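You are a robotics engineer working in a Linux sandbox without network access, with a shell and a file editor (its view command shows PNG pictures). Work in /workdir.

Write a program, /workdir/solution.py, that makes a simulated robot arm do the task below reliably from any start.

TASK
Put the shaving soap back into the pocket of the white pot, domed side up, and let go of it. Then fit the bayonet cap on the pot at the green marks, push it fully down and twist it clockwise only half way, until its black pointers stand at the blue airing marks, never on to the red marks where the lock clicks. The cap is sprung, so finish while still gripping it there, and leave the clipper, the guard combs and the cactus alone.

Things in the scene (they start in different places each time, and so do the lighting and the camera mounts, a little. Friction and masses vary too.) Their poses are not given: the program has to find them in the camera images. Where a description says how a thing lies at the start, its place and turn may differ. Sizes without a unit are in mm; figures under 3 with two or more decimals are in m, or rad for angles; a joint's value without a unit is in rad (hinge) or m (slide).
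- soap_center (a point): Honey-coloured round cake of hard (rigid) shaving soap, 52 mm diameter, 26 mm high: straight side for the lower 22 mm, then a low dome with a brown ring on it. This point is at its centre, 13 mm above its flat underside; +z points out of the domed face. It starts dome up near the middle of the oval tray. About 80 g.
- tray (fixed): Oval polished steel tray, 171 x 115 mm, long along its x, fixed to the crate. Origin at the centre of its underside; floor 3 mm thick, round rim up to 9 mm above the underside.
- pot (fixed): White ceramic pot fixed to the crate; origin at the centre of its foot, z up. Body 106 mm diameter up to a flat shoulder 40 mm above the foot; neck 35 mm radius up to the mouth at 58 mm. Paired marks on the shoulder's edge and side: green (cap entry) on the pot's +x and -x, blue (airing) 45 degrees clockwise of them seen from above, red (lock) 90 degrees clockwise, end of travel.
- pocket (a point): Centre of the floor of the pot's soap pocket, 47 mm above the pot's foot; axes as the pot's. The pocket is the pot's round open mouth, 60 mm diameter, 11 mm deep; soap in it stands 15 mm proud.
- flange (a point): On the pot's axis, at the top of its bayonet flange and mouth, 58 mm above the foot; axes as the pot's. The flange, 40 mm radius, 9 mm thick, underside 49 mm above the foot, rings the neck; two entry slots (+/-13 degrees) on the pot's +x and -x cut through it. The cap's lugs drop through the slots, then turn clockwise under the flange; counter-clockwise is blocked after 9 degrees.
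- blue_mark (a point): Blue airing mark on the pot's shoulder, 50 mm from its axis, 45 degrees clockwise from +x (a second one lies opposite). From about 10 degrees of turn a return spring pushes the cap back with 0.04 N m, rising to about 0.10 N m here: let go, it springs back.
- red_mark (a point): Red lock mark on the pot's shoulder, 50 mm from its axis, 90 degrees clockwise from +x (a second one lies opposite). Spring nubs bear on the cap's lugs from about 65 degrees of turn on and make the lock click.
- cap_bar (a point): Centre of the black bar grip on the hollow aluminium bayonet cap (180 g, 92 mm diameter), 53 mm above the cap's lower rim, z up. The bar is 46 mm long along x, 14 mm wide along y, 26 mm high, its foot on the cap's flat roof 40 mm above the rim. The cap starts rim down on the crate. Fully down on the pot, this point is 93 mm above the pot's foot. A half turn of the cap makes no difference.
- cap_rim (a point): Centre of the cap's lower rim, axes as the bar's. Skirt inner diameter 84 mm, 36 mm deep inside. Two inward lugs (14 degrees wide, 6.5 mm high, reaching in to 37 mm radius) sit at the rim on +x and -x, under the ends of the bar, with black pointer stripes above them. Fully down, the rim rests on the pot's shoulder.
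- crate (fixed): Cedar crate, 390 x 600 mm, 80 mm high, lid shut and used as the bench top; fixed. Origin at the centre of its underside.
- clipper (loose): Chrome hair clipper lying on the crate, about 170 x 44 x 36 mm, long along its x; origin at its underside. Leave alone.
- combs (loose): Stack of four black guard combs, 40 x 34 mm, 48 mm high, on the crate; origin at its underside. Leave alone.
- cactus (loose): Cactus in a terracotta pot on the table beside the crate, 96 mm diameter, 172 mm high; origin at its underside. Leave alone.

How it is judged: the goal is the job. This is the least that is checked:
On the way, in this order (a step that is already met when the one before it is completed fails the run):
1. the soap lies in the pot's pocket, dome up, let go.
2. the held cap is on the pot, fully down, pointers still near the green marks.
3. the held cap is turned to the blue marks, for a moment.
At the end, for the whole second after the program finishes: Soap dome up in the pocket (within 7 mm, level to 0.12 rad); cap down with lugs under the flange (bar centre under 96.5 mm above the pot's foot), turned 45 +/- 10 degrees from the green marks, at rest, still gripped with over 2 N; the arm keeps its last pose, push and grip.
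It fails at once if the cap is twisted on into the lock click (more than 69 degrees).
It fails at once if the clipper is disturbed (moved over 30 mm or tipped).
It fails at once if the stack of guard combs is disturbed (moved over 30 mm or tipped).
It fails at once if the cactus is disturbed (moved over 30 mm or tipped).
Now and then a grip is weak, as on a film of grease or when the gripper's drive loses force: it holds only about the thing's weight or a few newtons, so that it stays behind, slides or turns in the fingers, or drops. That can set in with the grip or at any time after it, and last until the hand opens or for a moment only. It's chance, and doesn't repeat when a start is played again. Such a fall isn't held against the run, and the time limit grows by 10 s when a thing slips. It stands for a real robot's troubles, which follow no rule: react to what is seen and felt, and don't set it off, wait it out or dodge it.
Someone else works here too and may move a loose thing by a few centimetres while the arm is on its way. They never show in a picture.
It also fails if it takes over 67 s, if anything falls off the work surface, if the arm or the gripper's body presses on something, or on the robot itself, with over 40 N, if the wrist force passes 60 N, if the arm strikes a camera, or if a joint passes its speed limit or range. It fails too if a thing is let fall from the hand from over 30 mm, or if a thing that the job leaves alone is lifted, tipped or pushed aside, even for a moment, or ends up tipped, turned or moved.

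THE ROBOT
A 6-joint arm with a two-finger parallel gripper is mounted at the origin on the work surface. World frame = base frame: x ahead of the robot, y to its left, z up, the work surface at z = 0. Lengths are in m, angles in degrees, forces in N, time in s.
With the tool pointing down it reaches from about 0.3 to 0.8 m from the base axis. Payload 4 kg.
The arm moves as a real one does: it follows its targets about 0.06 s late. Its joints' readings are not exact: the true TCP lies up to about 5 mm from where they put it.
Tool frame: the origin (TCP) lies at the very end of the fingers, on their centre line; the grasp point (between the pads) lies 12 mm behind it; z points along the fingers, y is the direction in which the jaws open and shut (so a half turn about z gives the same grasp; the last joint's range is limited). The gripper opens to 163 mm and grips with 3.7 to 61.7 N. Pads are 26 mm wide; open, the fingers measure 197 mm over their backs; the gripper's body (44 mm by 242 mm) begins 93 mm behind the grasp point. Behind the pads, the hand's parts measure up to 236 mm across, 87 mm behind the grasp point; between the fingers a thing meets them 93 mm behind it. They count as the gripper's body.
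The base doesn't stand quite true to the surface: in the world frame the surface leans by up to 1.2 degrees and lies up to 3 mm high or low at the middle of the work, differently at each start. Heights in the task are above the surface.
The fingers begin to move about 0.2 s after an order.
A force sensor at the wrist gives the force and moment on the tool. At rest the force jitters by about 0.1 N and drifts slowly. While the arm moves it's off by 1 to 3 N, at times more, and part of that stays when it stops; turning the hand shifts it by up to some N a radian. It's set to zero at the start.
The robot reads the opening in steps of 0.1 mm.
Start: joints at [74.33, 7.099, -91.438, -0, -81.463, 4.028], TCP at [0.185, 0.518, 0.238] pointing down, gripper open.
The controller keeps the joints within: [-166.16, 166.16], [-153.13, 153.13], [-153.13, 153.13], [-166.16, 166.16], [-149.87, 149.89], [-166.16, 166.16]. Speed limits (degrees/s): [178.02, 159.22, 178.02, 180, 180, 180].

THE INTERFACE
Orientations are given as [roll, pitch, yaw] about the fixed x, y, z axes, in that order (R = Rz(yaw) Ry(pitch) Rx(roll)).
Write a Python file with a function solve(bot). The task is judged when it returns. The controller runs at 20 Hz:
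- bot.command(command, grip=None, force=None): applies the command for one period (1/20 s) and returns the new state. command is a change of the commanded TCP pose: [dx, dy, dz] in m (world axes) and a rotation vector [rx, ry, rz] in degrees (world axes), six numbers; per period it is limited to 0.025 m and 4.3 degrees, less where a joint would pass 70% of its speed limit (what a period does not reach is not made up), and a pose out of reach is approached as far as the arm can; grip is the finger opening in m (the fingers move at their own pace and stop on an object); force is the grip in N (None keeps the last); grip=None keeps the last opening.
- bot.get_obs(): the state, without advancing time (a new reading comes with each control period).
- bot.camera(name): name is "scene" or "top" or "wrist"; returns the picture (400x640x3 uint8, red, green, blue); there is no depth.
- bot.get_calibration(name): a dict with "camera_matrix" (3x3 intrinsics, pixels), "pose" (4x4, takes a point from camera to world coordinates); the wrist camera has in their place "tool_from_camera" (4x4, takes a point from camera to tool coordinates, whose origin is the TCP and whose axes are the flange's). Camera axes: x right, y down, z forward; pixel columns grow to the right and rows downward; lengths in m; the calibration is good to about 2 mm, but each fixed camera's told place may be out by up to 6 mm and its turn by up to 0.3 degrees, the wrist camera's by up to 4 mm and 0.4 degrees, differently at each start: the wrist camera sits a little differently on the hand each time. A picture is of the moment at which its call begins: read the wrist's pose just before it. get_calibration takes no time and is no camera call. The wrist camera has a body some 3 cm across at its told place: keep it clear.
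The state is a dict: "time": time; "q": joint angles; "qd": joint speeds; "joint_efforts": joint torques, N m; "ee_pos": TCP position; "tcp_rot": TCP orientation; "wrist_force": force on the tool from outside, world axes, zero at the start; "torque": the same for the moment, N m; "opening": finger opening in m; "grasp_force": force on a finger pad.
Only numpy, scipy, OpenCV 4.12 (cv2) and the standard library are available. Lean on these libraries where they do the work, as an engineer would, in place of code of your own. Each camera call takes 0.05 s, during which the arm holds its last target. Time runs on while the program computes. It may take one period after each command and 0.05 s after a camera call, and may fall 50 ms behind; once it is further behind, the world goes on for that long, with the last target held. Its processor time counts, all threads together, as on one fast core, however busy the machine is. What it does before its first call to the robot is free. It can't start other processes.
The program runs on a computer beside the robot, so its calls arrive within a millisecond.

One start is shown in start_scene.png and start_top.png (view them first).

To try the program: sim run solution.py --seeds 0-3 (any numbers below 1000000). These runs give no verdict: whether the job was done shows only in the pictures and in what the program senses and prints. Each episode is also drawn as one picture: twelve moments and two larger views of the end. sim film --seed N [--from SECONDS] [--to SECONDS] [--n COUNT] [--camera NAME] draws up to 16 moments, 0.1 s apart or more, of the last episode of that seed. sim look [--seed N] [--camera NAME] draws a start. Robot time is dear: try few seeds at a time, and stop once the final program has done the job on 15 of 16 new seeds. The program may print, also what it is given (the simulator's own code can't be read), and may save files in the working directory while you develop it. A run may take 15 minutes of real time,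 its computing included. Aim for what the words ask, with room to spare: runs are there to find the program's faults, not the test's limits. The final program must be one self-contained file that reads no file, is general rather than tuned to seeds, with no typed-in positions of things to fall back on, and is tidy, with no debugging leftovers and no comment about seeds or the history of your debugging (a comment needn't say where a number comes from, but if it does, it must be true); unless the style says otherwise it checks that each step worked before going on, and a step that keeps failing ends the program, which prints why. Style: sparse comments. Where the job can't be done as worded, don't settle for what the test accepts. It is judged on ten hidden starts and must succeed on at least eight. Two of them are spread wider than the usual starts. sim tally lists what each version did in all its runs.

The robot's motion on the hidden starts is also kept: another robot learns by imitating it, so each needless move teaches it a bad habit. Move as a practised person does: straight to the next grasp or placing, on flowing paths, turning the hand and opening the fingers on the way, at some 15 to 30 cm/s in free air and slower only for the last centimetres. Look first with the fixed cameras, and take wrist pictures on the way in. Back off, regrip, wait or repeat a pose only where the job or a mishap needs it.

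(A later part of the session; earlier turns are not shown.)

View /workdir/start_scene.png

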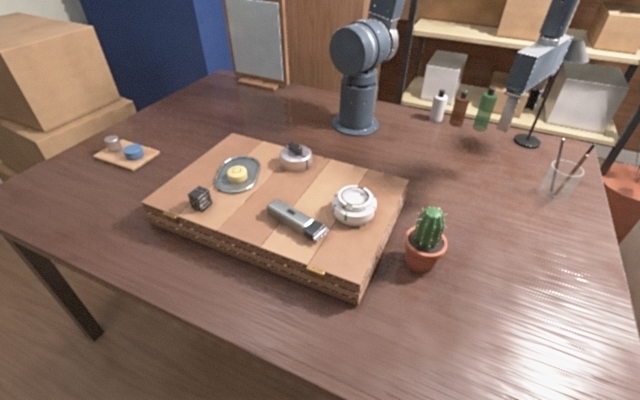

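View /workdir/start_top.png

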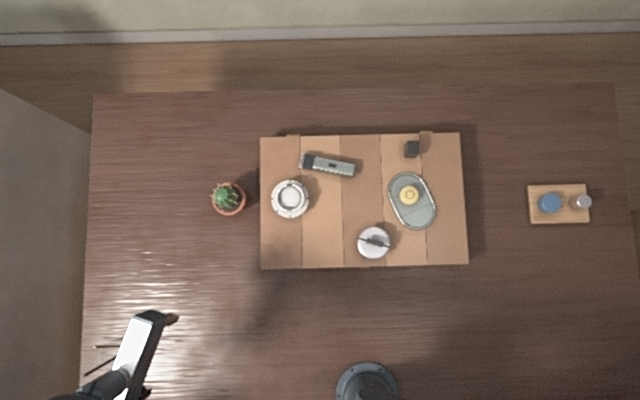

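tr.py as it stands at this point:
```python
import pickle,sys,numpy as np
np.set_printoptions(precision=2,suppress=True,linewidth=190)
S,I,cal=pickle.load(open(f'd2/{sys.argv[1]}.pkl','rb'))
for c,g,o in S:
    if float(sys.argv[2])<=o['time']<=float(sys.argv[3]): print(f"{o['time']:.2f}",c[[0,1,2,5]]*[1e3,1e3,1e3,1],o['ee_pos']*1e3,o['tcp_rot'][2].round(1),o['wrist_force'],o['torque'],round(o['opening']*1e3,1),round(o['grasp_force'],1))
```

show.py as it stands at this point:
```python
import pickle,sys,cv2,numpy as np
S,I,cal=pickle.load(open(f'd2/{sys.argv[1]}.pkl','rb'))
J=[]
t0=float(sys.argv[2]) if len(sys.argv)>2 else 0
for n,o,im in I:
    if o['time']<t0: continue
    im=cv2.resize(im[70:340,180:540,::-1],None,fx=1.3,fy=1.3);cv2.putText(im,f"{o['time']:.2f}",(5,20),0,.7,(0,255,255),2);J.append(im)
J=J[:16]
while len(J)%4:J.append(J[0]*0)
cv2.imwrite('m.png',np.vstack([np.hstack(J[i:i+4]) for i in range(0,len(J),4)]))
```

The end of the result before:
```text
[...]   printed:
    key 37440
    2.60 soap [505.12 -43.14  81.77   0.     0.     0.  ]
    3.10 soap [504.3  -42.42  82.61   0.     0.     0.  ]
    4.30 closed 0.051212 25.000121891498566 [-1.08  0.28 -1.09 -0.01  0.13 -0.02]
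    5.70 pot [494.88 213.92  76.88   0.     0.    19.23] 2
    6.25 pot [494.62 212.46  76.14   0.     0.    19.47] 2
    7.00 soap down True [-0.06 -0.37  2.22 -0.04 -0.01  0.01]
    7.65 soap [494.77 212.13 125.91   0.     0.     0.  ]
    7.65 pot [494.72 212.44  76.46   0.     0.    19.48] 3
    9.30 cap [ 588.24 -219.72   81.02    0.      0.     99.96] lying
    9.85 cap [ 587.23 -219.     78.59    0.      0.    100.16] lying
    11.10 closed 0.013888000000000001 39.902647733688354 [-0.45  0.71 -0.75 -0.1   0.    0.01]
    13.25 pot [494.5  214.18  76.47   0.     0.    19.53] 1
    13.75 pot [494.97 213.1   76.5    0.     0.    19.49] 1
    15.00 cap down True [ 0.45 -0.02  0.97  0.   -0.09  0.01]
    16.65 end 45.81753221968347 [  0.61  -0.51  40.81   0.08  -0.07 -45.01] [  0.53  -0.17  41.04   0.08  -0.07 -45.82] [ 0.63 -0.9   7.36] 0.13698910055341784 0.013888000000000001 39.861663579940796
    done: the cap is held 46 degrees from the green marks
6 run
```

```bash
cd /workdir; python3 tr.py 26304 10.5 13.9; python3 show.py 26304 8.5
```

View /workdir/m.png

```text
10.50 [0. 0. 0. 0.] [582.29 230.99 125.51] 46.5 [-0.63  0.87  0.06] [ 0.    0.   -0.01] 32.6 0.0
10.55 [0. 0. 0. 0.] [582.29 230.99 125.5 ] 46.5 [-0.84  0.92  0.  ] [-0.    0.   -0.01] 23.1 0.0
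10.60 [0. 0. 0. 0.] [582.33 230.96 125.54] 46.5 [-3.57  3.55  5.3 ] [0.64 0.71 0.03] 13.9 36.6
10.65 [0. 0. 0. 0.] [582.36 230.97 125.56] 46.5 [-0.9   0.75  3.03] [ 0.1   0.16 -0.01] 13.8 40.0
10.70 [0.   0.   0.51 0.  ] [582.38 230.99 125.58] 46.5 [-1.36  1.09  1.68] [ 0.14  0.25 -0.01] 13.8 40.0
10.80 [0.   0.   1.97 0.  ] [582.64 231.1  125.83] 46.5 [-0.65  0.82 -1.64] [-0.    0.03 -0.02] 13.8 40.0
10.85 [0.  0.  4.2 0. ] [582.81 231.18 126.59] 46.5 [-0.63  1.06 -2.79] [ 0.03 -0.05 -0.01] 13.8 40.0
10.90 [0.   0.   6.77 0.  ] [582.1  230.85 129.33] 46.5 [-1.21  0.63 -4.11] [ 0.01  0.01 -0.01] 13.8 40.0
10.95 [0.  0.  9.2 0. ] [581.4  230.52 135.04] 46.5 [-1.91  1.32 -3.92] [-0.01  0.03 -0.02] 13.8 40.0
11.00 [ 0.    0.   11.04  0.  ] [581.37 230.5  144.06] 46.5 [-0.69  1.39 -3.11] [-0.01  0.03 -0.02] 13.8 40.0
11.05 [ 0.    0.   11.95  0.  ] [581.87 230.75 155.69] 46.5 [-0.22  1.34 -4.57] [-0.    0.   -0.01] 13.8 40.0
11.10 [-0.01 -0.01 11.76 -0.  ] [582.56 231.06 168.76] 46.5 [-0.9   1.05 -2.96] [ 0.01  0.   -0.01] 13.8 40.0
11.15 [-0.25 -0.44 10.5  -0.08] [583.27 231.4  182.04] 46.5 [-0.63  2.26 -1.56] [ 0.01 -0.01 -0.02] 13.8 40.0
11.20 [-0.94 -1.66  8.42 -0.3 ] [583.82 231.66 194.22] 46.5 [-1.66  1.57 -0.56] [ 0.01 -0.04 -0.01] 13.8 40.0
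11.25 [-1.99 -3.53  5.88 -0.64] [583.66 231.55 204.09] 46.3 [0.03 2.4  0.35] [ 0.1  -0.05 -0.02] 13.8 40.0
11.30 [-3.25 -5.76  3.38 -1.04] [582.28 229.8  210.86] 45.8 [-0.03  2.86 -0.12] [ 0.12  0.   -0.02] 13.8 40.0
11.35 [-4.52 -8.    1.37 -1.45] [580.12 225.43 215.23] 44.8 [ 0.69  0.87 -1.15] [ 0.14 -0.07 -0.01] 13.8 40.0
11.40 [-5.6  -9.92  0.22 -1.8 ] [576.   218.01 216.93] 43.5 [ 1.2   1.61 -0.96] [ 0.15 -0.12 -0.01] 13.8 40.0
11.45 [ -6.34 -11.23   0.    -2.04] [569.32 207.78 216.66] 41.7 [-0.24  2.39 -1.77] [ 0.07 -0.02 -0.02] 13.8 40.0
11.50 [ -6.62 -11.73   0.    -2.13] [562.05 196.13 215.68] 39.8 [ 1.49  1.17 -1.88] [ 0.03 -0.01 -0.02] 13.8 40.0
11.55 [ -6.64 -11.76   0.    -2.13] [554.56 183.81 214.98] 37.6 [-0.07  1.81 -1.67] [ 0.01  0.01 -0.02] 13.8 40.0
11.60 [ -6.64 -11.76   0.    -2.13] [547.25 171.47 214.93] 35.5 [ 0.26  2.13 -0.21] [-0.    0.02 -0.03] 13.8 40.0
11.65 [ -6.64 -11.76   0.    -2.13] [540.43 159.43 215.33] 33.4 [ 0.14  1.16 -2.94] [-0.01  0.02 -0.02] 13.8 40.0
11.70 [ -9.27 -16.42   0.    -2.98] [533.87 147.25 215.77] 31.1 [-0.58  1.64 -1.39] [ 0.12 -0.05 -0.03] 13.8 40.0
11.80 [ -6.31 -11.18  -0.01  -2.03] [521.47 125.92 216.65] 27.6 [-1.99  0.06 -0.38] [-0.02  0.12 -0.03] 13.8 40.0
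11.85 [-5.55 -9.83 -0.24 -1.78] [518.33 118.83 217.15] 26.1 [-0.07  2.61 -0.27] [ 0.1  -0.05 -0.03] 13.8 40.0
11.90 [-4.45 -7.89 -0.8  -1.43] [514.31 110.2  216.76] 24.4 [-1.26  0.97 -0.12] [-0.   -0.04 -0.03] 13.8 40.0
11.95 [-3.18 -5.63 -1.55 -1.02] [509.48 101.68 215.71] 23.0 [ 0.09  0.93 -1.46] [-0.09  0.05 -0.03] 13.8 40.0
12.00 [-1.93 -3.42 -2.3  -0.62] [505.44  94.98 214.31] 21.8 [-1.12  1.89 -1.46] [-0.11  0.09 -0.03] 13.8 40.0
12.05 [-0.89 -1.58 -2.83 -0.29] [503.11  90.66 212.36] 21.1 [-0.43  0.22 -2.47] [-0.1   0.08 -0.03] 13.8 40.0
12.10 [-0.22 -0.39 -3.   -0.07] [502.22  88.51 209.61] 20.7 [-0.86  2.1  -1.64] [-0.08  0.06 -0.03] 13.8 40.0
12.15 [-0.01 -0.01 -2.77 -0.  ] [502.19  87.9  206.5 ] 20.6 [-1.98  2.37 -1.22] [-0.04  0.02 -0.03] 13.8 40.0
12.20 [ 0.   0.  -2.2  0. ] [502.48  87.96 203.31] 20.5 [-1.4   1.91 -1.42] [-0.01  0.   -0.03] 13.8 40.0
12.25 [ 0.   0.  -1.8  0. ] [502.62  87.99 200.16] 20.5 [-0.84  1.16 -1.32] [ 0.01 -0.   -0.03] 13.8 40.0
12.35 [ 0.01  0.   -0.48  0.  ] [501.92  87.82 195.75] 20.5 [-0.96  2.56 -1.67] [ 0.01  0.02 -0.02] 13.8 40.0
12.40 [ 0.05 -0.07 -0.26  0.  ] [501.79  87.78 195.18] 20.5 [-0.61  1.53 -2.02] [-0.    0.02 -0.02] 13.8 40.0
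12.45 [ 0.11 -0.06 -0.51  0.  ] [502.    87.84 195.11] 20.5 [-0.74  1.53 -1.41] [ 0.01  0.01 -0.02] 13.8 40.0
12.50 [ 0.09 -0.07 -0.91  0.  ] [502.32  87.87 195.02] 20.5 [-0.57  1.77 -1.38] [ 0.01  0.01 -0.03] 13.8 40.0
12.55 [ 0.01 -0.08 -1.34  0.  ] [502.62  87.78 194.66] 20.5 [-0.9   2.02 -1.75] [ 0.01 -0.   -0.02] 13.8 40.0
12.60 [-0.06 -0.08 -1.75  0.  ] [502.8   87.62 193.81] 20.5 [-0.99  1.5  -1.69] [ 0.01 -0.   -0.02] 13.8 40.0
12.65 [-0.08 -0.06 -2.05  0.  ] [502.77  87.42 192.28] 20.5 [-1.34  1.76 -1.23] [ 0.01  0.   -0.03] 13.8 40.0
12.70 [-0.08 -0.05 -2.22  0.  ] [502.53  87.21 190.13] 20.4 [-0.65  1.97 -1.66] [-0.    0.   -0.02] 13.8 40.0
12.75 [-0.06 -0.02 -2.25  0.  ] [502.19  87.01 187.59] 20.4 [-0.83  1.91 -1.63] [-0.    0.01 -0.02] 13.8 40.0
12.80 [-0.02 -0.   -2.25  0.  ] [501.86  86.86 184.93] 20.4 [-0.63  1.31 -1.18] [ 0.    0.01 -0.03] 13.8 40.0
12.85 [ 0.01  0.01 -2.25  0.  ] [501.95  86.84 182.47] 20.4 [ 1.    1.43 -1.71] [ 0.1  -0.48 -0.02] 13.8 40.0
12.90 [ 0.    0.01 -2.25  0.  ] [502.08  86.86 180.19] 20.4 [ 1.34  2.3  -2.3 ] [ 0.12 -0.34 -0.03] 13.8 40.0
12.95 [-0.01  0.01 -2.17  0.  ] [502.08  86.87 177.93] 20.4 [ 0.73  2.4  -1.72] [ 0.14 -0.39 -0.03] 13.8 40.0
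13.00 [-0.01  0.01 -1.93  0.  ] [502.06  86.86 175.73] 20.4 [ 1.14  1.87 -2.24] [ 0.15 -0.41 -0.03] 13.8 40.0
13.05 [-0.01  0.01 -1.58  0.  ] [502.01  86.84 173.74] 20.4 [-0.69  1.48  3.02] [ 0.08 -0.23 -0.01] 13.8 40.0
13.10 [0.   0.   1.82 0.  ] [502.04  86.83 172.23] 20.4 [ 3.25  2.   -2.23] [-0.03 -1.07 -0.03] 13.8 40.0
13.15 [ 0.    0.   -0.17  0.  ] [502.02  86.84 172.1 ] 20.4 [ 4.15  1.83 -1.89] [-0.04 -1.23 -0.03] 13.8 40.0
13.20 [ 0.01  0.   -0.17  0.  ] [502.01  86.83 172.09] 20.4 [ 3.92  2.05 -2.31] [-0.04 -1.24 -0.03] 13.8 40.0
13.25 [ 0.    0.   -0.17 -0.04] [502.    86.83 172.07] 20.4 [ 3.82  1.79 -2.11] [-0.04 -1.25 -0.03] 13.8 40.0
13.30 [ 0.    0.   -0.17 -0.24] [502.    86.83 172.08] 20.4 [ 4.19  1.82 -2.  ] [-0.03 -1.26 -0.02] 13.8 40.0
13.35 [ 0.01  0.   -0.17 -0.62] [502.01  86.84 172.08] 20.2 [ 3.82  2.4  -2.11] [ 0.16 -1.24  0.02] 13.8 40.0
13.40 [ 0.    0.   -0.17 -1.11] [502.    86.83 172.07] 19.5 [ 3.39  2.3  -1.97] [ 0.14 -1.23  0.01] 13.8 40.0
13.45 [ 0.    0.01 -0.17 -1.64] [502.    86.83 172.08] 18.4 [ 3.58  2.16 -1.41] [ 0.11 -1.21  0.01] 13.8 40.0
13.50 [ 0.    0.01 -0.16 -2.13] [502.    86.83 172.07] 16.8 [ 3.93  1.62 -2.08] [ 0.08 -1.15  0.01] 13.8 40.0
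13.55 [ 0.    0.01 -0.17 -2.51] [501.99  86.83 172.07] 14.8 [ 4.38  1.7  -1.88] [ 0.17 -1.08  0.01] 13.8 40.0
13.60 [ 0.01  0.01 -0.17 -2.71] [501.94  86.85 172.04] 12.6 [ 1.36  4.45 -1.53] [ 0.61 -0.44  1.08] 14.0 40.7
13.65 [ 0.01  0.01 -0.13 -2.17] [501.99  86.99 172.06] 10.1 [ 4.44  9.67 -2.68] [ 1.83 -1.04  1.01] 14.1 41.0
13.70 [ 0.01  0.01 -0.09 -1.49] [501.93  87.02 172.06] 8.0 [-0.7   9.09  0.89] [ 1.64 -0.06  1.24] 14.6 42.1
13.75 [ 0.    0.   -0.05 -0.81] [501.79  86.98 172.04] 6.4 [-3.09  8.58  1.43] [1.44 0.36 1.24] 15.1 42.5
13.80 [ 0.    0.   -0.02 -0.27] [501.77  86.96 172.02] 5.6 [-1.69  8.5   0.69] [1.38 0.29 1.43] 15.4 44.0
13.85 [0. 0. 0. 0.] [501.77  86.97 172.02] 5.2 [-1.97  7.96  0.3 ] [1.35 0.23 1.51] 15.5 44.6
13.90 [0. 0. 0. 0.] [501.77  86.97 172.02] 5.1 [-1.26  8.23 -0.74] [1.37 0.11 1.51] 15.5 44.7
```

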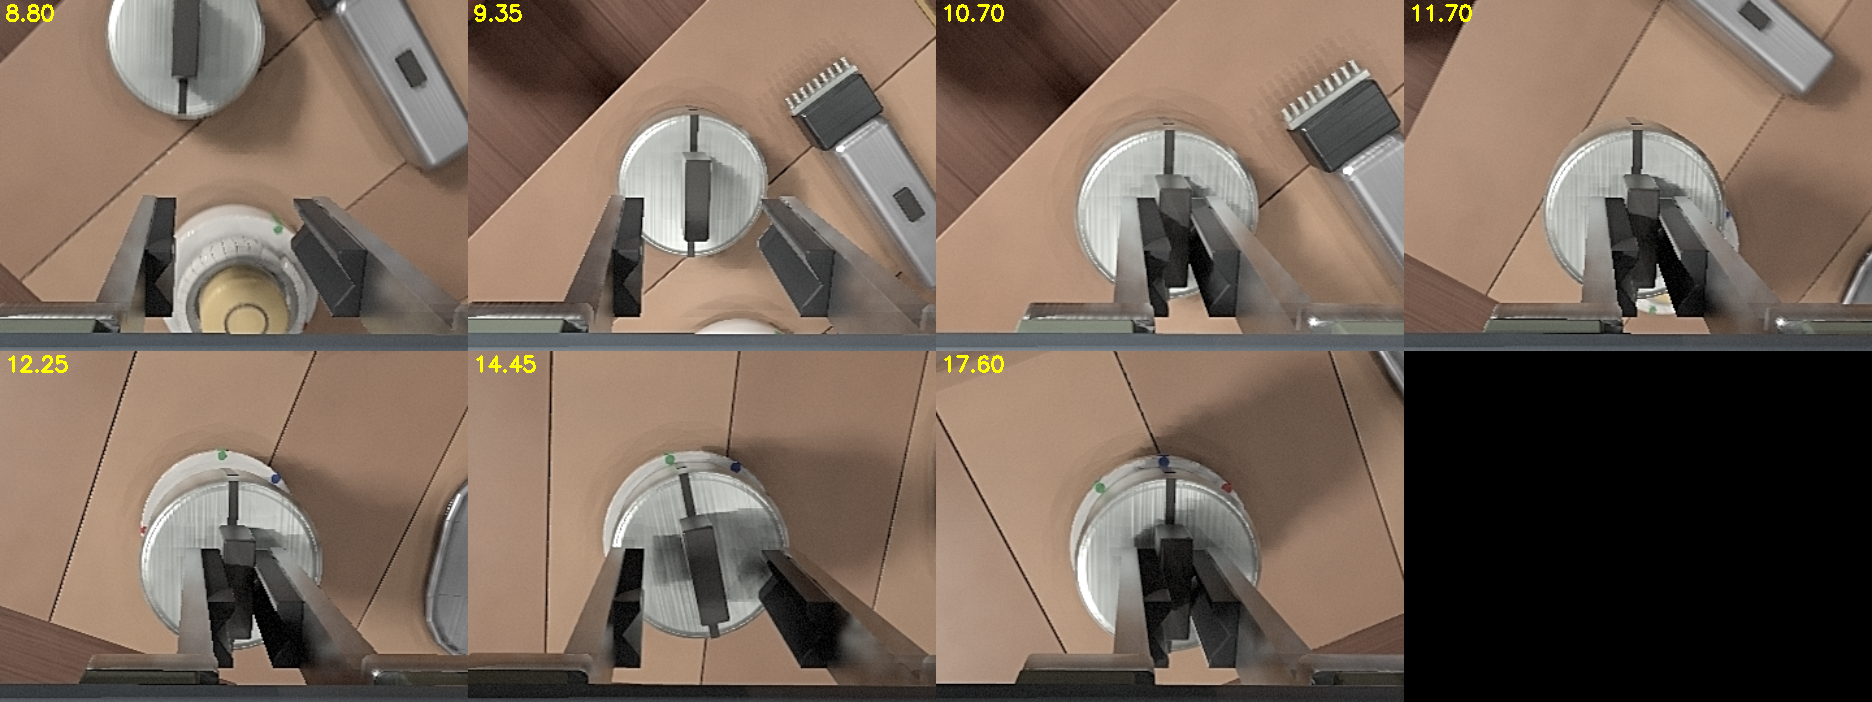

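```bash
cd /workdir; cat > cal_mid.py <<'E'
def _seat(j):
    a=j.arm
    j.lower(j.over_pot(SHOULDER+.007),.03,12);j.wait(.3)
    c=j.over_pot(SHOULDER+.007);R=matrix(c)[:3,:3];out=[];b=a.base.copy()
    for ax in (0,1):
        r=[]
        for s in (1,-1):
            d=R[:,ax]*s;f=np.median(a.forces[-3:],0) if False else j.unloaded
            for i in range(40):
                a.base[:3]+=d*.0003;a.step()
                if -(a.state['wrist_force']-f)@d>3:break
            r.append((a.pose-c)[:3]@R[:,ax])
        out.append(np.round([np.mean(r)*1e3,(r[0]-r[1])*500],2))
        a.aim(XY,b[XY]+R[:2,0]*out[0][0]*1e-3,.3);j.run_until(0);j.wait(.1)
    log('PROBE centre,halfgap tool x / y',out,'held',j.held*1e3,'yaws',round(j.take),round(j.fit),'z',j.soap0,j.pot[:3]*1e3,j.cap[:3]*1e3)
    a.look()
    raise Failure('probe')
Job.seat_cap=_seat
_g=Job.grasp
def _gr(j,*a):
    if not hasattr(j,'soap0'): j.soap0=(j.soap[:3]-[0,0,.003])*1e3
    _g(j,*a)
Job.grasp=_gr
E
cat vis.py mot.py cal_mid.py dev_tail.py > dev.py; sim run dev.py --seeds 8-15 | grep -E "seed.*:|PROBE|cap in hand|key|soap:|cap:|Error"
```

```text
seed 8: ran (19.85 s)
    key 26304
    10.75 cap in hand (array([-0.18, -0.94, 43.86]), np.float64(-0.0)) 54 [ 0.26  0.   45.81]
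    11.75 cap in hand (array([-0.66, -1.2 , 46.14]), np.float64(-1.0)) 52 [ 0.26  0.   45.81]
    12.30 cap in hand (array([-0.65, -0.81, 44.61]), np.float64(-0.0)) 41 [ 0.26  0.   45.81]
    18.45 PROBE centre,halfgap tool x / y [array([6.54, 1.79]), array([0.57, 1.99])] held [ 0.26  0.   45.81] yaws 46 20 z [ 556.38 -133.88   77.83] [502.09  87.14  79.1 ] [582.8  230.94  79.55]
seed 9: ran (20.6 s)
    key 37440
    11.20 cap in hand (array([ 0.68, -0.15, 45.1 ]), np.float64(-0.7)) 55 [ 0.78 -0.   45.24]
    13.25 cap in hand (array([ 1.04, -0.2 , 45.82]), np.float64(-0.9)) 54 [ 0.78 -0.   45.24]
    13.75 cap in hand (array([ 1.06, -0.2 , 45.83]), np.float64(-1.0)) 53 [ 0.78 -0.   45.24]
    19.20 PROBE centre,halfgap tool x / y [array([0.2 , 2.08]), array([0.01, 2.13])] held [ 0.78 -0.   45.24] yaws -80 19 z [504.3  -42.42  79.61] [494.97 213.1   76.5 ] [ 587.23 -219.     78.59]
seed 10: ran (20.95 s)
    key 54208
    11.70 cap in hand (array([ 0.29, -0.36, 44.83]), np.float64(-0.6)) 52 [-0.02 -0.   45.13]
    13.55 cap in hand (array([ 0.59, -0.47, 47.01]), np.float64(-0.6)) 52 [-0.02 -0.   45.13]
    14.10 cap in hand (array([ 0.41, -0.84, 47.07]), np.float64(-1.3)) 49 [-0.02 -0.   45.13]
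    19.55 PROBE centre,halfgap tool x / y [array([0.02, 2.04]), array([0.1 , 2.13])] held [-0.02 -0.   45.13] yaws -72 -23 z [ 506.77 -128.29   78.54] [620.38 150.07  79.79] [ 599.95 -242.43   76.53]
seed 11: ran (22.0 s)
    key 24992
    11.00 cap in hand (array([ 0.52, -0.59, 42.29]), np.float64(-0.1)) 57 [ 0.05 -0.   45.54]
    12.20 cap in hand (array([ 0.21, -0.84, 43.86]), np.float64(-1.1)) 58 [ 0.05 -0.   45.54]
    12.70 cap in hand (array([ 0.12, -0.85, 44.04]), np.float64(-1.1)) 55 [ 0.05 -0.   45.54]
    20.60 PROBE centre,halfgap tool x / y [array([6.05, 5.65]), array([-0.25,  2.32])] held [ 0.05 -0.   45.54] yaws -30 -32 z [ 472.63 -172.91   75.71] [480.58   3.54  75.65] [562.23 199.42  74.04]
seed 12: ran (22.85 s)
    key 38432
    11.25 cap in hand (array([ 1.  ,  0.17, 42.49]), np.float64(-0.3)) 46 [ 0.87 -0.   45.02]
    12.90 cap in hand (array([ 0.81,  0.  , 47.97]), np.float64(-1.0)) 48 [ 0.87 -0.   45.02]
    13.45 cap in hand (array([ 3.08, -0.15, 45.08]), np.float64(-0.6)) 42 [ 0.67 -0.   50.49]
    21.45 PROBE centre,halfgap tool x / y [array([0.26, 5.36]), array([7.47, 1.18])] held [ 2.95 -0.   47.6 ] yaws -36 -21 z [543.63 -93.27  79.3 ] [534.79 102.18  79.28] [ 455.05 -230.82   80.6 ]
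seed 13: ran (20.05 s)
    key 54656
    10.70 cap in hand (array([ 0.73, -0.8 , 45.15]), np.float64(-0.9)) 52 [ 1.09 -0.   45.05]
    12.45 cap in hand (array([ 0.88, -0.69, 45.88]), np.float64(-0.9)) 48 [ 1.09 -0.   45.05]
    13.00 cap in hand (array([ 1.87, -1.4 , 45.  ]), np.float64(-1.9)) 45 [ 1.09  0.   45.05]
    18.65 PROBE centre,halfgap tool x / y [array([1.41, 1.99]), array([0.15, 2.07])] held [ 1.09 -0.   45.05] yaws -52 -16 z [643.55  59.52  77.33] [527.95 156.63  79.61] [ 564.06 -204.34   76.89]
seed 14: ran (21.45 s)
    key 99168
    11.45 cap in hand (array([ 0.18, -0.25, 47.59]), np.float64(-0.9)) 57 [ 0.49  0.   45.58]
    13.50 cap in hand (array([ 0.24, -0.25, 47.69]), np.float64(-0.8)) 56 [ 0.49  0.   45.58]
    14.05 cap in hand (array([ 0.42, -0.16, 47.16]), np.float64(-0.6)) 44 [ 0.49  0.   45.58]
    20.05 PROBE centre,halfgap tool x / y [array([0.51, 2.06]), array([0.23, 2.13])] held [ 0.49  0.   45.58] yaws 20 25 z [508.47  60.46  78.18] [ 615.83 -198.74   81.48] [558.66 243.32  77.65]
seed 15: ran (19.2 s)
    key 91456
    10.70 cap in hand (array([ 0.57, -0.12, 43.44]), np.float64(0.0)) 56 [ 0.43  0.   45.83]
    12.00 cap in hand (array([ 0.46,  0.17, 43.41]), np.float64(0.4)) 51 [ 0.43  0.   45.83]
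    12.55 cap in hand (array([ 0.3 ,  0.52, 43.73]), np.float64(1.1)) 42 [ 0.43  0.   45.83]
    17.80 PROBE centre,halfgap tool x / y [array([-0.33,  2.06]), array([0.17, 2.07])] held [ 0.43  0.   45.83] yaws 76 149 z [ 526.57 -105.26   70.18] [602.27 105.48  75.9 ] [455.45 143.39  73.9 ]
seed 8 drawn, picture: /workdir/pics/film_48_8.png
seed 9 drawn, picture: /workdir/pics/film_48_9.png
seed 10 drawn, picture: /workdir/pics/film_48_10.png
seed 11 drawn, picture: /workdir/pics/film_48_11.png
seed 12 drawn, picture: /workdir/pics/film_48_12.png
seed 13 drawn, picture: /workdir/pics/film_48_13.png
seed 14 drawn, picture: /workdir/pics/film_48_14.png
seed 15 drawn, picture: /workdir/pics/film_48_15.png
```

```bash
cd /workdir; python3 tr.py 26304 12.5 18.5 | awk 'NR%3==0' | cut -c1-140; echo; python3 tr.py 24992 13 20.6| awk 'NR%4==0'| cut -c1-140; echo; python3 tr.py 38432 13.2 21.5| awk 'NR%4==0'| cut -c1-140; python3 show.py 38432 10
```

View /workdir/m.png

```text
12.60 [-0.04 -0.09 -1.16  0.  ] [502.48  87.79 194.3 ] 20.4 [-0.97  1.54 -1.75] [ 0.01 -0.   -0.02] 13.9 24.5
12.75 [-0.04 -0.03 -1.5   0.  ] [502.08  87.2  190.59] 20.4 [-0.8   1.88 -1.64] [ 0.    0.01 -0.02] 13.9 24.5
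12.90 [ 0.01  0.01 -1.5   0.  ] [501.66  86.93 185.46] 20.4 [-0.1   1.89 -2.27] [ 0.    0.01 -0.03] 13.9 24.5
13.05 [ 0.01  0.01 -1.5   0.  ] [501.79  86.95 180.82] 20.4 [-0.54  1.21 -2.19] [ 0.   -0.   -0.02] 13.9 24.5
13.20 [ 0.    0.01 -1.24  0.  ] [501.78  86.95 176.37] 20.4 [-1.18  2.04 -2.55] [ 0.    0.01 -0.03] 13.9 24.5
13.35 [ 0.02  0.01 -0.42  0.  ] [501.63  86.91 173.16] 20.4 [-0.9   1.75 -2.14] [ 0.01  0.01 -0.02] 13.9 24.5
13.50 [ 0.01  0.01 -0.    0.  ] [501.82  86.82 172.57] 20.4 [-0.84  1.65 -1.79] [-0.   -0.   -0.02] 13.9 24.5
13.65 [0. 0. 0. 0.] [501.83  86.8  172.57] 20.4 [-0.99  1.69 -1.78] [ 0.02  0.01 -0.02] 13.9 24.5
13.80 [0. 0. 0. 0.] [501.82  86.8  172.57] 20.4 [-0.65  1.69 -1.81] [ 0.01  0.01 -0.03] 13.9 24.5
13.95 [0.28 0.1  0.   0.  ] [501.74  86.78 172.18] 20.4 [-0.95  2.08 -1.8 ] [ 0.01  0.01 -0.03] 13.9 24.5
14.10 [0.28 0.1  0.   0.  ] [501.69  86.77 170.98] 20.4 [-1.3   2.22 -2.12] [ 0.    0.01 -0.03] 13.9 24.5
14.25 [0.28 0.1  0.   0.  ] [503.57  87.25 171.91] 20.4 [-0.63  2.04 -1.87] [ 0.01 -0.   -0.03] 13.9 24.5
14.40 [0.28 0.1  0.   0.  ] [504.98  87.61 172.51] 20.4 [-0.77  1.82 -1.85] [ 0.    0.06 -0.02] 13.9 24.5
14.55 [0.28 0.1  0.   0.  ] [505.95  87.85 172.58] 20.4 [-1.39  2.06 -1.72] [ 0.01  0.07 -0.03] 13.9 24.5
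14.70 [0.28 0.1  0.   0.  ] [506.94  88.1  172.67] 20.4 [-1.19  1.78 -1.91] [ 0.02  0.07 -0.03] 13.9 24.5
14.85 [0.28 0.1  0.   0.  ] [507.88  88.33 172.72] 20.3 [-1.48  1.85 -2.46] [ 0.01  0.08 -0.03] 13.9 24.5
15.00 [0.28 0.1  0.   0.  ] [508.75  88.8  172.73] 20.3 [-1.41  1.48 -1.56] [ 0.01  0.08 -0.03] 13.9 24.5
15.15 [0.28 0.1  0.   0.  ] [509.57  89.48 172.73] 20.4 [-1.63  1.22 -1.81] [-0.15  0.27 -0.03] 13.8 40.0
15.30 [0.28 0.1  0.   0.  ] [509.75  89.7  172.53] 20.4 [-3.91 -0.63 -1.25] [-0.63  0.76 -0.  ] 13.8 40.0
15.45 [-0.28 -0.1   0.    0.  ] [509.81  89.73 172.43] 20.4 [-4.73 -0.87 -0.91] [-0.7   0.92 -0.01] 13.8 40.0
15.60 [-0.28 -0.1   0.    0.  ] [509.8   89.74 172.7 ] 20.4 [-5.36 -1.04 -2.39] [-0.71  1.07 -0.03] 13.8 40.0
15.75 [-0.28 -0.1   0.    0.  ] [509.18  89.6  173.43] 20.4 [-0.6   1.64 -1.89] [ 0.01  0.   -0.02] 13.8 40.0
15.90 [-0.28 -0.1   0.    0.  ] [507.88  89.27 173.38] 20.4 [-0.49  1.47 -1.55] [ 0.   -0.   -0.03] 13.8 40.0
16.05 [-0.28 -0.1   0.    0.  ] [506.61  88.94 172.98] 20.4 [-0.58  1.92 -2.07] [ 0.01 -0.1  -0.03] 13.8 40.0
16.20 [-0.28 -0.1   0.    0.  ] [506.25  88.84 173.03] 20.4 [ 2.27  1.75 -2.66] [-0.01 -0.77 -0.01] 13.8 40.0
16.35 [0.84 0.31 0.   0.  ] [506.11  88.8  173.16] 20.4 [ 3.15  1.52 -2.3 ] [-0.02 -1.04 -0.01] 13.8 40.0
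16.50 [0.08 0.03 0.   0.  ] [506.89  89.01 172.39] 20.4 [-1.03  2.06 -1.97] [ 0.01 -0.01 -0.03] 13.8 40.0
16.65 [ 0.1  -0.28  0.    0.  ] [507.46  89.16 171.97] 20.4 [-0.71  2.06 -1.96] [ 0.01 -0.   -0.03] 13.8 40.0
16.80 [ 0.1  -0.28  0.    0.  ] [507.93  89.27 172.57] 20.5 [-0.99  2.1  -1.35] [ 0.02 -0.   -0.02] 13.8 40.0
16.95 [ 0.1  -0.28  0.    0.  ] [508.42  88.78 172.77] 20.5 [-0.68  2.01 -1.56] [ 0.01 -0.   -0.02] 13.8 40.0
17.10 [ 0.1  -0.28  0.    0.  ] [508.84  87.28 172.67] 20.5 [-0.93  2.25 -1.13] [ 0.02  0.01 -0.03] 13.8 40.0
17.25 [-0.1   0.28  0.    0.  ] [508.8   86.82 172.57] 20.4 [-2.59  5.36 -1.8 ] [ 0.88  0.44 -0.07] 13.8 40.0
17.40 [-0.1   0.28  0.    0.  ] [508.79  86.81 172.57] 20.4 [-2.79  5.49 -1.43] [ 0.82  0.49 -0.06] 13.8 40.0
17.55 [-0.1   0.28  0.    0.  ] [508.78  86.83 172.56] 20.3 [-3.33  4.28 -1.32] [ 0.62  0.54 -0.02] 13.8 40.0
17.70 [-0.1   0.28  0.    0.  ] [508.64  87.87 172.58] 20.3 [-1.14  2.35 -1.82] [ 0.   -0.01 -0.03] 13.8 40.0
17.85 [-0.1   0.28  0.    0.  ] [508.35  89.49 172.6 ] 20.3 [-0.86  2.07 -2.01] [ 0.01  0.   -0.02] 13.8 40.0
18.00 [-0.1   0.28  0.    0.  ] [508.24  90.77 173.21] 20.4 [-1.73 -1.69 -2.22] [-0.87  0.19 -0.01] 13.8 40.0
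18.15 [ 0.12 -0.33  0.    0.  ] [507.82  90.96 173.28] 20.4 [-0.52 -2.58 -1.21] [-1.16 -0.09  0.01] 13.8 40.0
18.30 [ 0.12 -0.33  0.    0.  ] [507.75  90.95 173.23] 20.5 [-1.01 -2.26 -1.06] [-1.06  0.08 -0.02] 13.8 40.0
18.45 [0. 0. 0. 0.] [507.76  90.88 173.24] 20.6 [-1.17 -1.09 -1.26] [-0.75  0.11 -0.03] 13.8 40.0

13.15 [-0.05 -0.02 -1.5   0.  ] [480.71   3.85 186.55] -31.9 [-0.82  0.72 -0.93] [ 0.01 -0.    0.01] 13.9 25.5
13.35 [ 0.03 -0.04 -1.5   0.  ] [480.33   3.95 180.01] -31.9 [-0.55  1.15 -1.74] [ 0. -0.  0.] 13.9 25.5
13.55 [ 0.   -0.04 -1.42  0.  ] [480.54   3.97 174.14] -31.9 [-1.11  0.61 -0.86] [ 0.   -0.    0.01] 13.9 25.5
13.75 [ 0.02 -0.04 -0.42  0.  ] [480.3    3.94 169.45] -31.9 [-0.86  0.89 -1.5 ] [ 0. -0.  0.] 13.9 25.5
13.95 [ 0.01 -0.04  0.    0.  ] [480.48   3.96 168.86] -31.9 [-0.71  1.23 -1.57] [-0.   -0.    0.01] 13.9 25.5
14.15 [0. 0. 0. 0.] [480.48   3.96 168.87] -31.9 [-0.72  1.06 -1.45] [ 0.   -0.01  0.01] 13.9 25.5
14.35 [ 0.25 -0.16  0.    0.  ] [480.4    3.95 168.57] -31.8 [-0.92  1.45 -1.69] [ 0.   -0.    0.01] 13.9 25.5
14.55 [ 0.25 -0.16  0.    0.  ] [480.41   3.3  167.34] -31.8 [-0.75  0.43 -1.27] [0.   0.   0.01] 13.9 25.5
14.75 [ 0.25 -0.16  0.    0.  ] [482.69   2.25 168.61] -31.9 [-0.93  1.82 -1.39] [0.04 0.06 0.01] 13.9 25.5
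14.95 [ 0.25 -0.16  0.    0.  ] [483.9    1.47 168.83] -31.9 [-0.78  1.37 -1.04] [0.06 0.08 0.01] 13.9 25.5
15.15 [ 0.25 -0.16  0.    0.  ] [485.11   0.81 168.94] -31.9 [-1.21  1.33 -1.03] [0.04 0.08 0.01] 13.9 25.5
15.35 [ 0.25 -0.16  0.    0.  ] [486.19   0.18 168.98] -31.9 [-1.26  1.44 -1.52] [0.05 0.08 0.01] 13.9 25.5
15.55 [ 0.25 -0.16  0.    0.  ] [487.22  -0.45 169.  ] -31.9 [-1.1   1.52 -1.45] [0.06 0.1  0.01] 13.9 25.5
15.75 [ 0.25 -0.16  0.    0.  ] [488.24  -1.09 169.01] -31.9 [-0.99  0.92 -1.2 ] [0.06 0.1  0.  ] 13.9 25.5
15.95 [ 0.25 -0.16  0.    0.  ] [489.26  -1.73 169.01] -31.9 [-0.63  1.21 -1.26] [0.05 0.09 0.02] 13.9 25.5
16.15 [ 0.25 -0.16  0.    0.  ] [490.28  -2.36 169.02] -31.9 [-1.03  1.35 -1.31] [0.06 0.09 0.02] 13.9 25.5
16.35 [-0.25  0.16  0.    0.  ] [490.78  -2.66 168.99] -31.9 [-1.04  1.43 -1.01] [0.05 0.12 0.02] 13.9 25.5
16.55 [-0.25  0.16  0.    0.  ] [490.8   -2.66 169.46] -32.0 [-0.57  0.87 -1.3 ] [0.04 0.03 0.  ] 13.9 25.5
16.75 [-0.25  0.16  0.    0.  ] [488.87  -2.4  169.38] -32.1 [-1.    0.88 -1.45] [-0.01 -0.01  0.01] 13.9 25.5
16.95 [-0.25  0.16  0.    0.  ] [487.47  -0.93 169.17] -32.0 [-0.73  1.04 -1.62] [-0.03 -0.02  0.01] 13.9 25.5
17.15 [-0.25  0.16  0.    0.  ] [486.32   0.07 169.05] -31.9 [-0.42  0.68 -1.31] [-0.02 -0.02  0.  ] 13.9 25.5
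17.35 [-0.25  0.16  0.    0.  ] [485.27   0.78 169.03] -31.9 [-0.69  0.71 -1.44] [-0.03 -0.02  0.01] 13.9 25.5
17.55 [-0.25  0.16  0.    0.  ] [484.24   1.43 169.02] -31.9 [-0.    0.82 -1.44] [-0.03 -0.02  0.01] 13.9 25.5
17.75 [-0.25  0.16  0.    0.  ] [483.23   2.06 169.01] -31.9 [-0.08  0.71 -1.03] [-0.04 -0.03  0.01] 13.9 25.5
17.95 [-0.25  0.16  0.    0.  ] [482.22   2.7  169.01] -31.9 [-0.56  0.86 -1.25] [-0.04 -0.03  0.01] 13.9 25.5
18.15 [-0.25  0.16  0.    0.  ] [481.22   3.33 169.01] -31.9 [-0.7   0.41 -1.59] [-0.04 -0.03  0.01] 13.9 25.5
18.35 [ 1.56 -0.97  0.    0.  ] [480.7    3.65 168.97] -31.9 [-0.33  0.6  -1.1 ] [-0.03 -0.03 -0.  ] 13.9 25.5
18.55 [ 0. -0.  0.  0.] [485.06   1.88 168.52] -31.8 [-0.74  0.77 -1.42] [0.   0.08 0.01] 13.9 25.5
18.75 [-0.16 -0.25  0.    0.  ] [485.39   0.6  168.32] -31.9 [-1.05  1.42 -1.06] [0.06 0.06 0.01] 13.9 25.5
18.95 [-0.16 -0.25  0.    0.  ] [485.6   -0.84 169.13] -31.9 [-1.01  1.59 -1.22] [0.12 0.05 0.02] 13.9 25.5
19.15 [-0.16 -0.25  0.    0.  ] [485.23  -1.8  169.93] -31.9 [-0.21  3.2  -1.01] [ 0.39 -0.15 -0.01] 13.9 25.5
19.35 [0.16 0.25 0.   0.  ] [484.68  -1.92 169.61] -31.9 [ 0.71  3.69 -0.23] [ 0.63 -0.33 -0.02] 13.9 25.5
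19.55 [0.16 0.25 0.   0.  ] [484.65  -1.86 169.5 ] -32.1 [-0.04  3.39  0.7 ] [ 0.6  -0.24  0.  ] 13.9 25.5
19.75 [0.16 0.25 0.   0.  ] [484.29  -0.36 167.86] -32.0 [-0.42  0.78 -1.57] [-0.01 -0.    0.01] 13.9 25.5
19.95 [0.16 0.25 0.   0.  ] [485.86   1.38 168.48] -32.0 [-1.15  0.78 -1.4 ] [-0.02  0.13  0.  ] 13.9 25.5
20.15 [0.16 0.25 0.   0.  ] [486.63   2.53 168.67] -31.9 [-3.41 -1.73 -0.79] [-0.66  0.66  0.04] 13.9 25.5
20.35 [-0.48 -0.78  0.    0.  ] [486.8    2.87 168.66] -31.9 [-4.21 -2.06 -0.51] [-0.8   0.8   0.05] 13.9 25.5
20.55 [ 0. -0.  0.  0.] [487.03   2.33 169.48] -31.8 [-2.44 -1.22 -1.61] [-0.53  0.43  0.03] 13.9 25.5

13.35 [-0.04  0.04 -1.91  0.  ] [535.57 102.68 206.7 ] -21.2 [ 1.07  1.29 -1.57] [-0.01 -0.03  0.01] 13.8 40.0
13.60 [-0.65  0.25 -1.22  0.  ] [534.08 102.28 200.29] -21.2 [ 0.52  0.84 -1.71] [-0.02 -0.    0.01] 13.8 40.0
13.80 [-0.05  0.09 -1.37  0.  ] [531.85 102.45 193.91] -21.3 [-0.35  0.47 -1.32] [-0.03  0.03  0.01] 13.8 40.0
14.00 [-0.01  0.   -1.5   0.  ] [532.3  103.38 188.97] -21.2 [ 0.47  1.22 -1.44] [-0.02 -0.01  0.02] 13.8 40.0
14.20 [0.  0.  1.8 0. ] [532.08 103.51 183.77] -21.2 [-2.28  0.05 17.35] [-0.49 -0.06 -0.01] 13.8 40.0
14.40 [0. 0. 0. 0.] [532.1  103.52 183.77] -21.2 [-2.44 -0.03 17.01] [-0.49 -0.09 -0.01] 13.8 40.0
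14.60 [ 0.28 -0.11  0.    0.  ] [532.1  103.52 183.77] -21.2 [-2.39 -0.09 16.99] [-0.49 -0.1  -0.02] 13.8 40.0
14.80 [ 0.28 -0.11  0.    0.  ] [532.72 103.69 183.69] -21.2 [-0.23 -0.39 10.57] [-0.65 -0.3  -0.06] 13.8 40.0
15.00 [ 0.28 -0.11  0.    0.  ] [533.46 103.75 181.94] -21.1 [ 3.85 -2.63 -0.71] [-0.86 -1.02 -0.01] 13.8 40.0
15.20 [ 0.28 -0.11  0.    0.  ] [534.68 103.42 182.19] -21.0 [ 0.03  0.92 -1.52] [-0.02  0.01  0.02] 13.8 40.0
15.40 [ 0.28 -0.11  0.    0.  ] [536.76 102.02 183.55] -21.1 [ 0.47  0.94 -1.86] [-0.04  0.01  0.02] 13.8 40.0
15.60 [-0.28  0.11  0.    0.  ] [537.39 101.21 183.59] -21.2 [-2.83  3.4  -1.14] [ 0.6   0.81 -0.  ] 13.8 40.0
15.80 [-0.28  0.11  0.    0.  ] [537.4  101.24 183.55] -21.2 [-2.97  3.15 -1.1 ] [0.51 0.83 0.02] 13.8 40.0
16.00 [-0.28  0.11  0.    0.  ] [537.   101.16 184.69] -21.3 [ 0.44  1.16 -1.08] [-0.04 -0.01  0.03] 13.8 40.0
16.20 [-0.28  0.11  0.    0.  ] [535.13 100.98 184.29] -21.3 [ 0.36  0.55 -1.34] [-0.02  0.    0.01] 13.8 40.0
16.40 [-0.28  0.11  0.    0.  ] [533.77 102.34 184.08] -21.2 [ 0.41  0.91 -1.39] [-0.02  0.01  0.02] 13.8 40.0
16.60 [-0.28  0.11  0.    0.  ] [532.83 103.22 184.21] -21.2 [0.48 0.66 0.91] [-0.13 -0.16  0.01] 13.8 40.0
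16.80 [-0.28  0.11  0.    0.  ] [531.65 103.79 184.35] -21.2 [0.84 0.7  2.1 ] [-0.2  -0.22  0.02] 13.8 40.0
17.00 [-0.28  0.11  0.    0.  ] [530.48 104.21 184.32] -21.2 [0.77 0.35 2.74] [-0.29 -0.26  0.02] 13.8 40.0
17.20 [-0.28  0.11  0.    0.  ] [529.39 104.64 184.28] -21.2 [0.84 0.5  3.87] [-0.34 -0.32  0.03] 13.8 40.0
17.40 [-0.28  0.11  0.    0.  ] [528.23 105.06 184.24] -21.2 [0.58 0.49 4.96] [-0.4  -0.37  0.04] 13.8 40.0
17.60 [ 0.15 -0.06  0.    0.  ] [527.13 105.48 184.23] -21.2 [1.12 0.2  5.11] [-0.38 -0.34  0.03] 13.8 40.0
17.80 [ 0.88 -0.34  0.    0.  ] [528.71 105.74 184.25] -21.0 [-1.93  0.84  7.87] [-0.3   0.26 -0.02] 13.8 40.0
18.00 [-0.11 -0.28  0.    0.  ] [530.93 105.81 184.17] -21.0 [-2.82  0.47 12.54] [-0.48  0.4  -0.05] 13.8 40.0
18.20 [-0.11 -0.28  0.    0.  ] [531.09 105.31 184.19] -21.0 [-0.91  3.19 11.3 ] [ 0.09 -0.03  0.06] 13.8 40.0
18.40 [-0.11 -0.28  0.    0.  ] [531.25 104.31 184.3 ] -21.0 [0.1  2.16 5.26] [ 0.05 -0.12  0.04] 13.8 40.0
18.60 [-0.11 -0.28  0.    0.  ] [530.84 103.15 184.24] -21.0 [0.34 1.97 5.65] [ 0.15 -0.34  0.08] 13.8 40.0
18.80 [-0.11 -0.28  0.    0.  ] [530.32 102.09 184.22] -21.0 [1.04 2.34 5.62] [ 0.16 -0.38  0.08] 13.8 40.0
19.00 [-0.11 -0.28  0.    0.  ] [529.83 100.98 184.22] -21.0 [0.86 2.28 5.72] [ 0.2  -0.38  0.07] 13.8 40.0
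19.20 [-0.11 -0.28  0.    0.  ] [529.35  99.85 184.21] -21.0 [0.68 2.62 5.61] [ 0.19 -0.37  0.08] 13.8 40.0
19.40 [-0.11 -0.28  0.    0.  ] [528.88  98.68 184.22] -21.0 [0.83 1.92 5.9 ] [ 0.12 -0.35  0.06] 13.8 40.0
19.60 [-0.11 -0.28  0.    0.  ] [528.41  97.55 184.24] -21.0 [0.65 2.08 5.63] [ 0.13 -0.36  0.05] 13.8 40.0
19.80 [-0.11 -0.28  0.    0.  ] [528.07  96.47 184.25] -21.0 [0.67 1.87 5.5 ] [ 0.18 -0.34  0.05] 13.8 40.0
20.00 [0.11 0.28 0.   0.  ] [527.67  95.39 184.27] -21.0 [0.64 2.01 5.47] [ 0.16 -0.36  0.05] 13.8 40.0
20.20 [0.11 0.28 0.   0.  ] [527.65  95.37 184.27] -21.0 [0.68 1.8  5.38] [ 0.12 -0.37  0.05] 13.8 40.0
20.40 [0.11 0.28 0.   0.  ] [527.65  95.37 184.28] -21.1 [0.37 1.69 5.7 ] [ 0.09 -0.29  0.07] 13.8 40.0
20.60 [0.11 0.28 0.   0.  ] [527.77  95.44 184.26] -21.2 [-1.19  0.16  9.65] [-0.34  0.07  0.04] 13.8 40.0
20.80 [0.11 0.28 0.   0.  ] [528.28  96.32 184.24] -21.2 [-0.82 -1.19  9.78] [-0.51  0.03  0.  ] 13.8 40.0
21.00 [0.11 0.28 0.   0.  ] [528.77  97.42 184.22] -21.2 [-0.64 -0.97  9.98] [-0.51 -0.01 -0.  ] 13.8 40.0
21.20 [0.59 1.53 0.   0.  ] [529.32  98.83 184.2 ] -21.3 [-1.   -1.2   8.84] [-0.52 -0.04 -0.01] 13.8 40.0
21.40 [0. 0. 0. 0.] [531.33 103.34 184.09] -21.2 [-1.54 -0.36 11.27] [-0.66  0.01 -0.06] 13.8 40.0
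```

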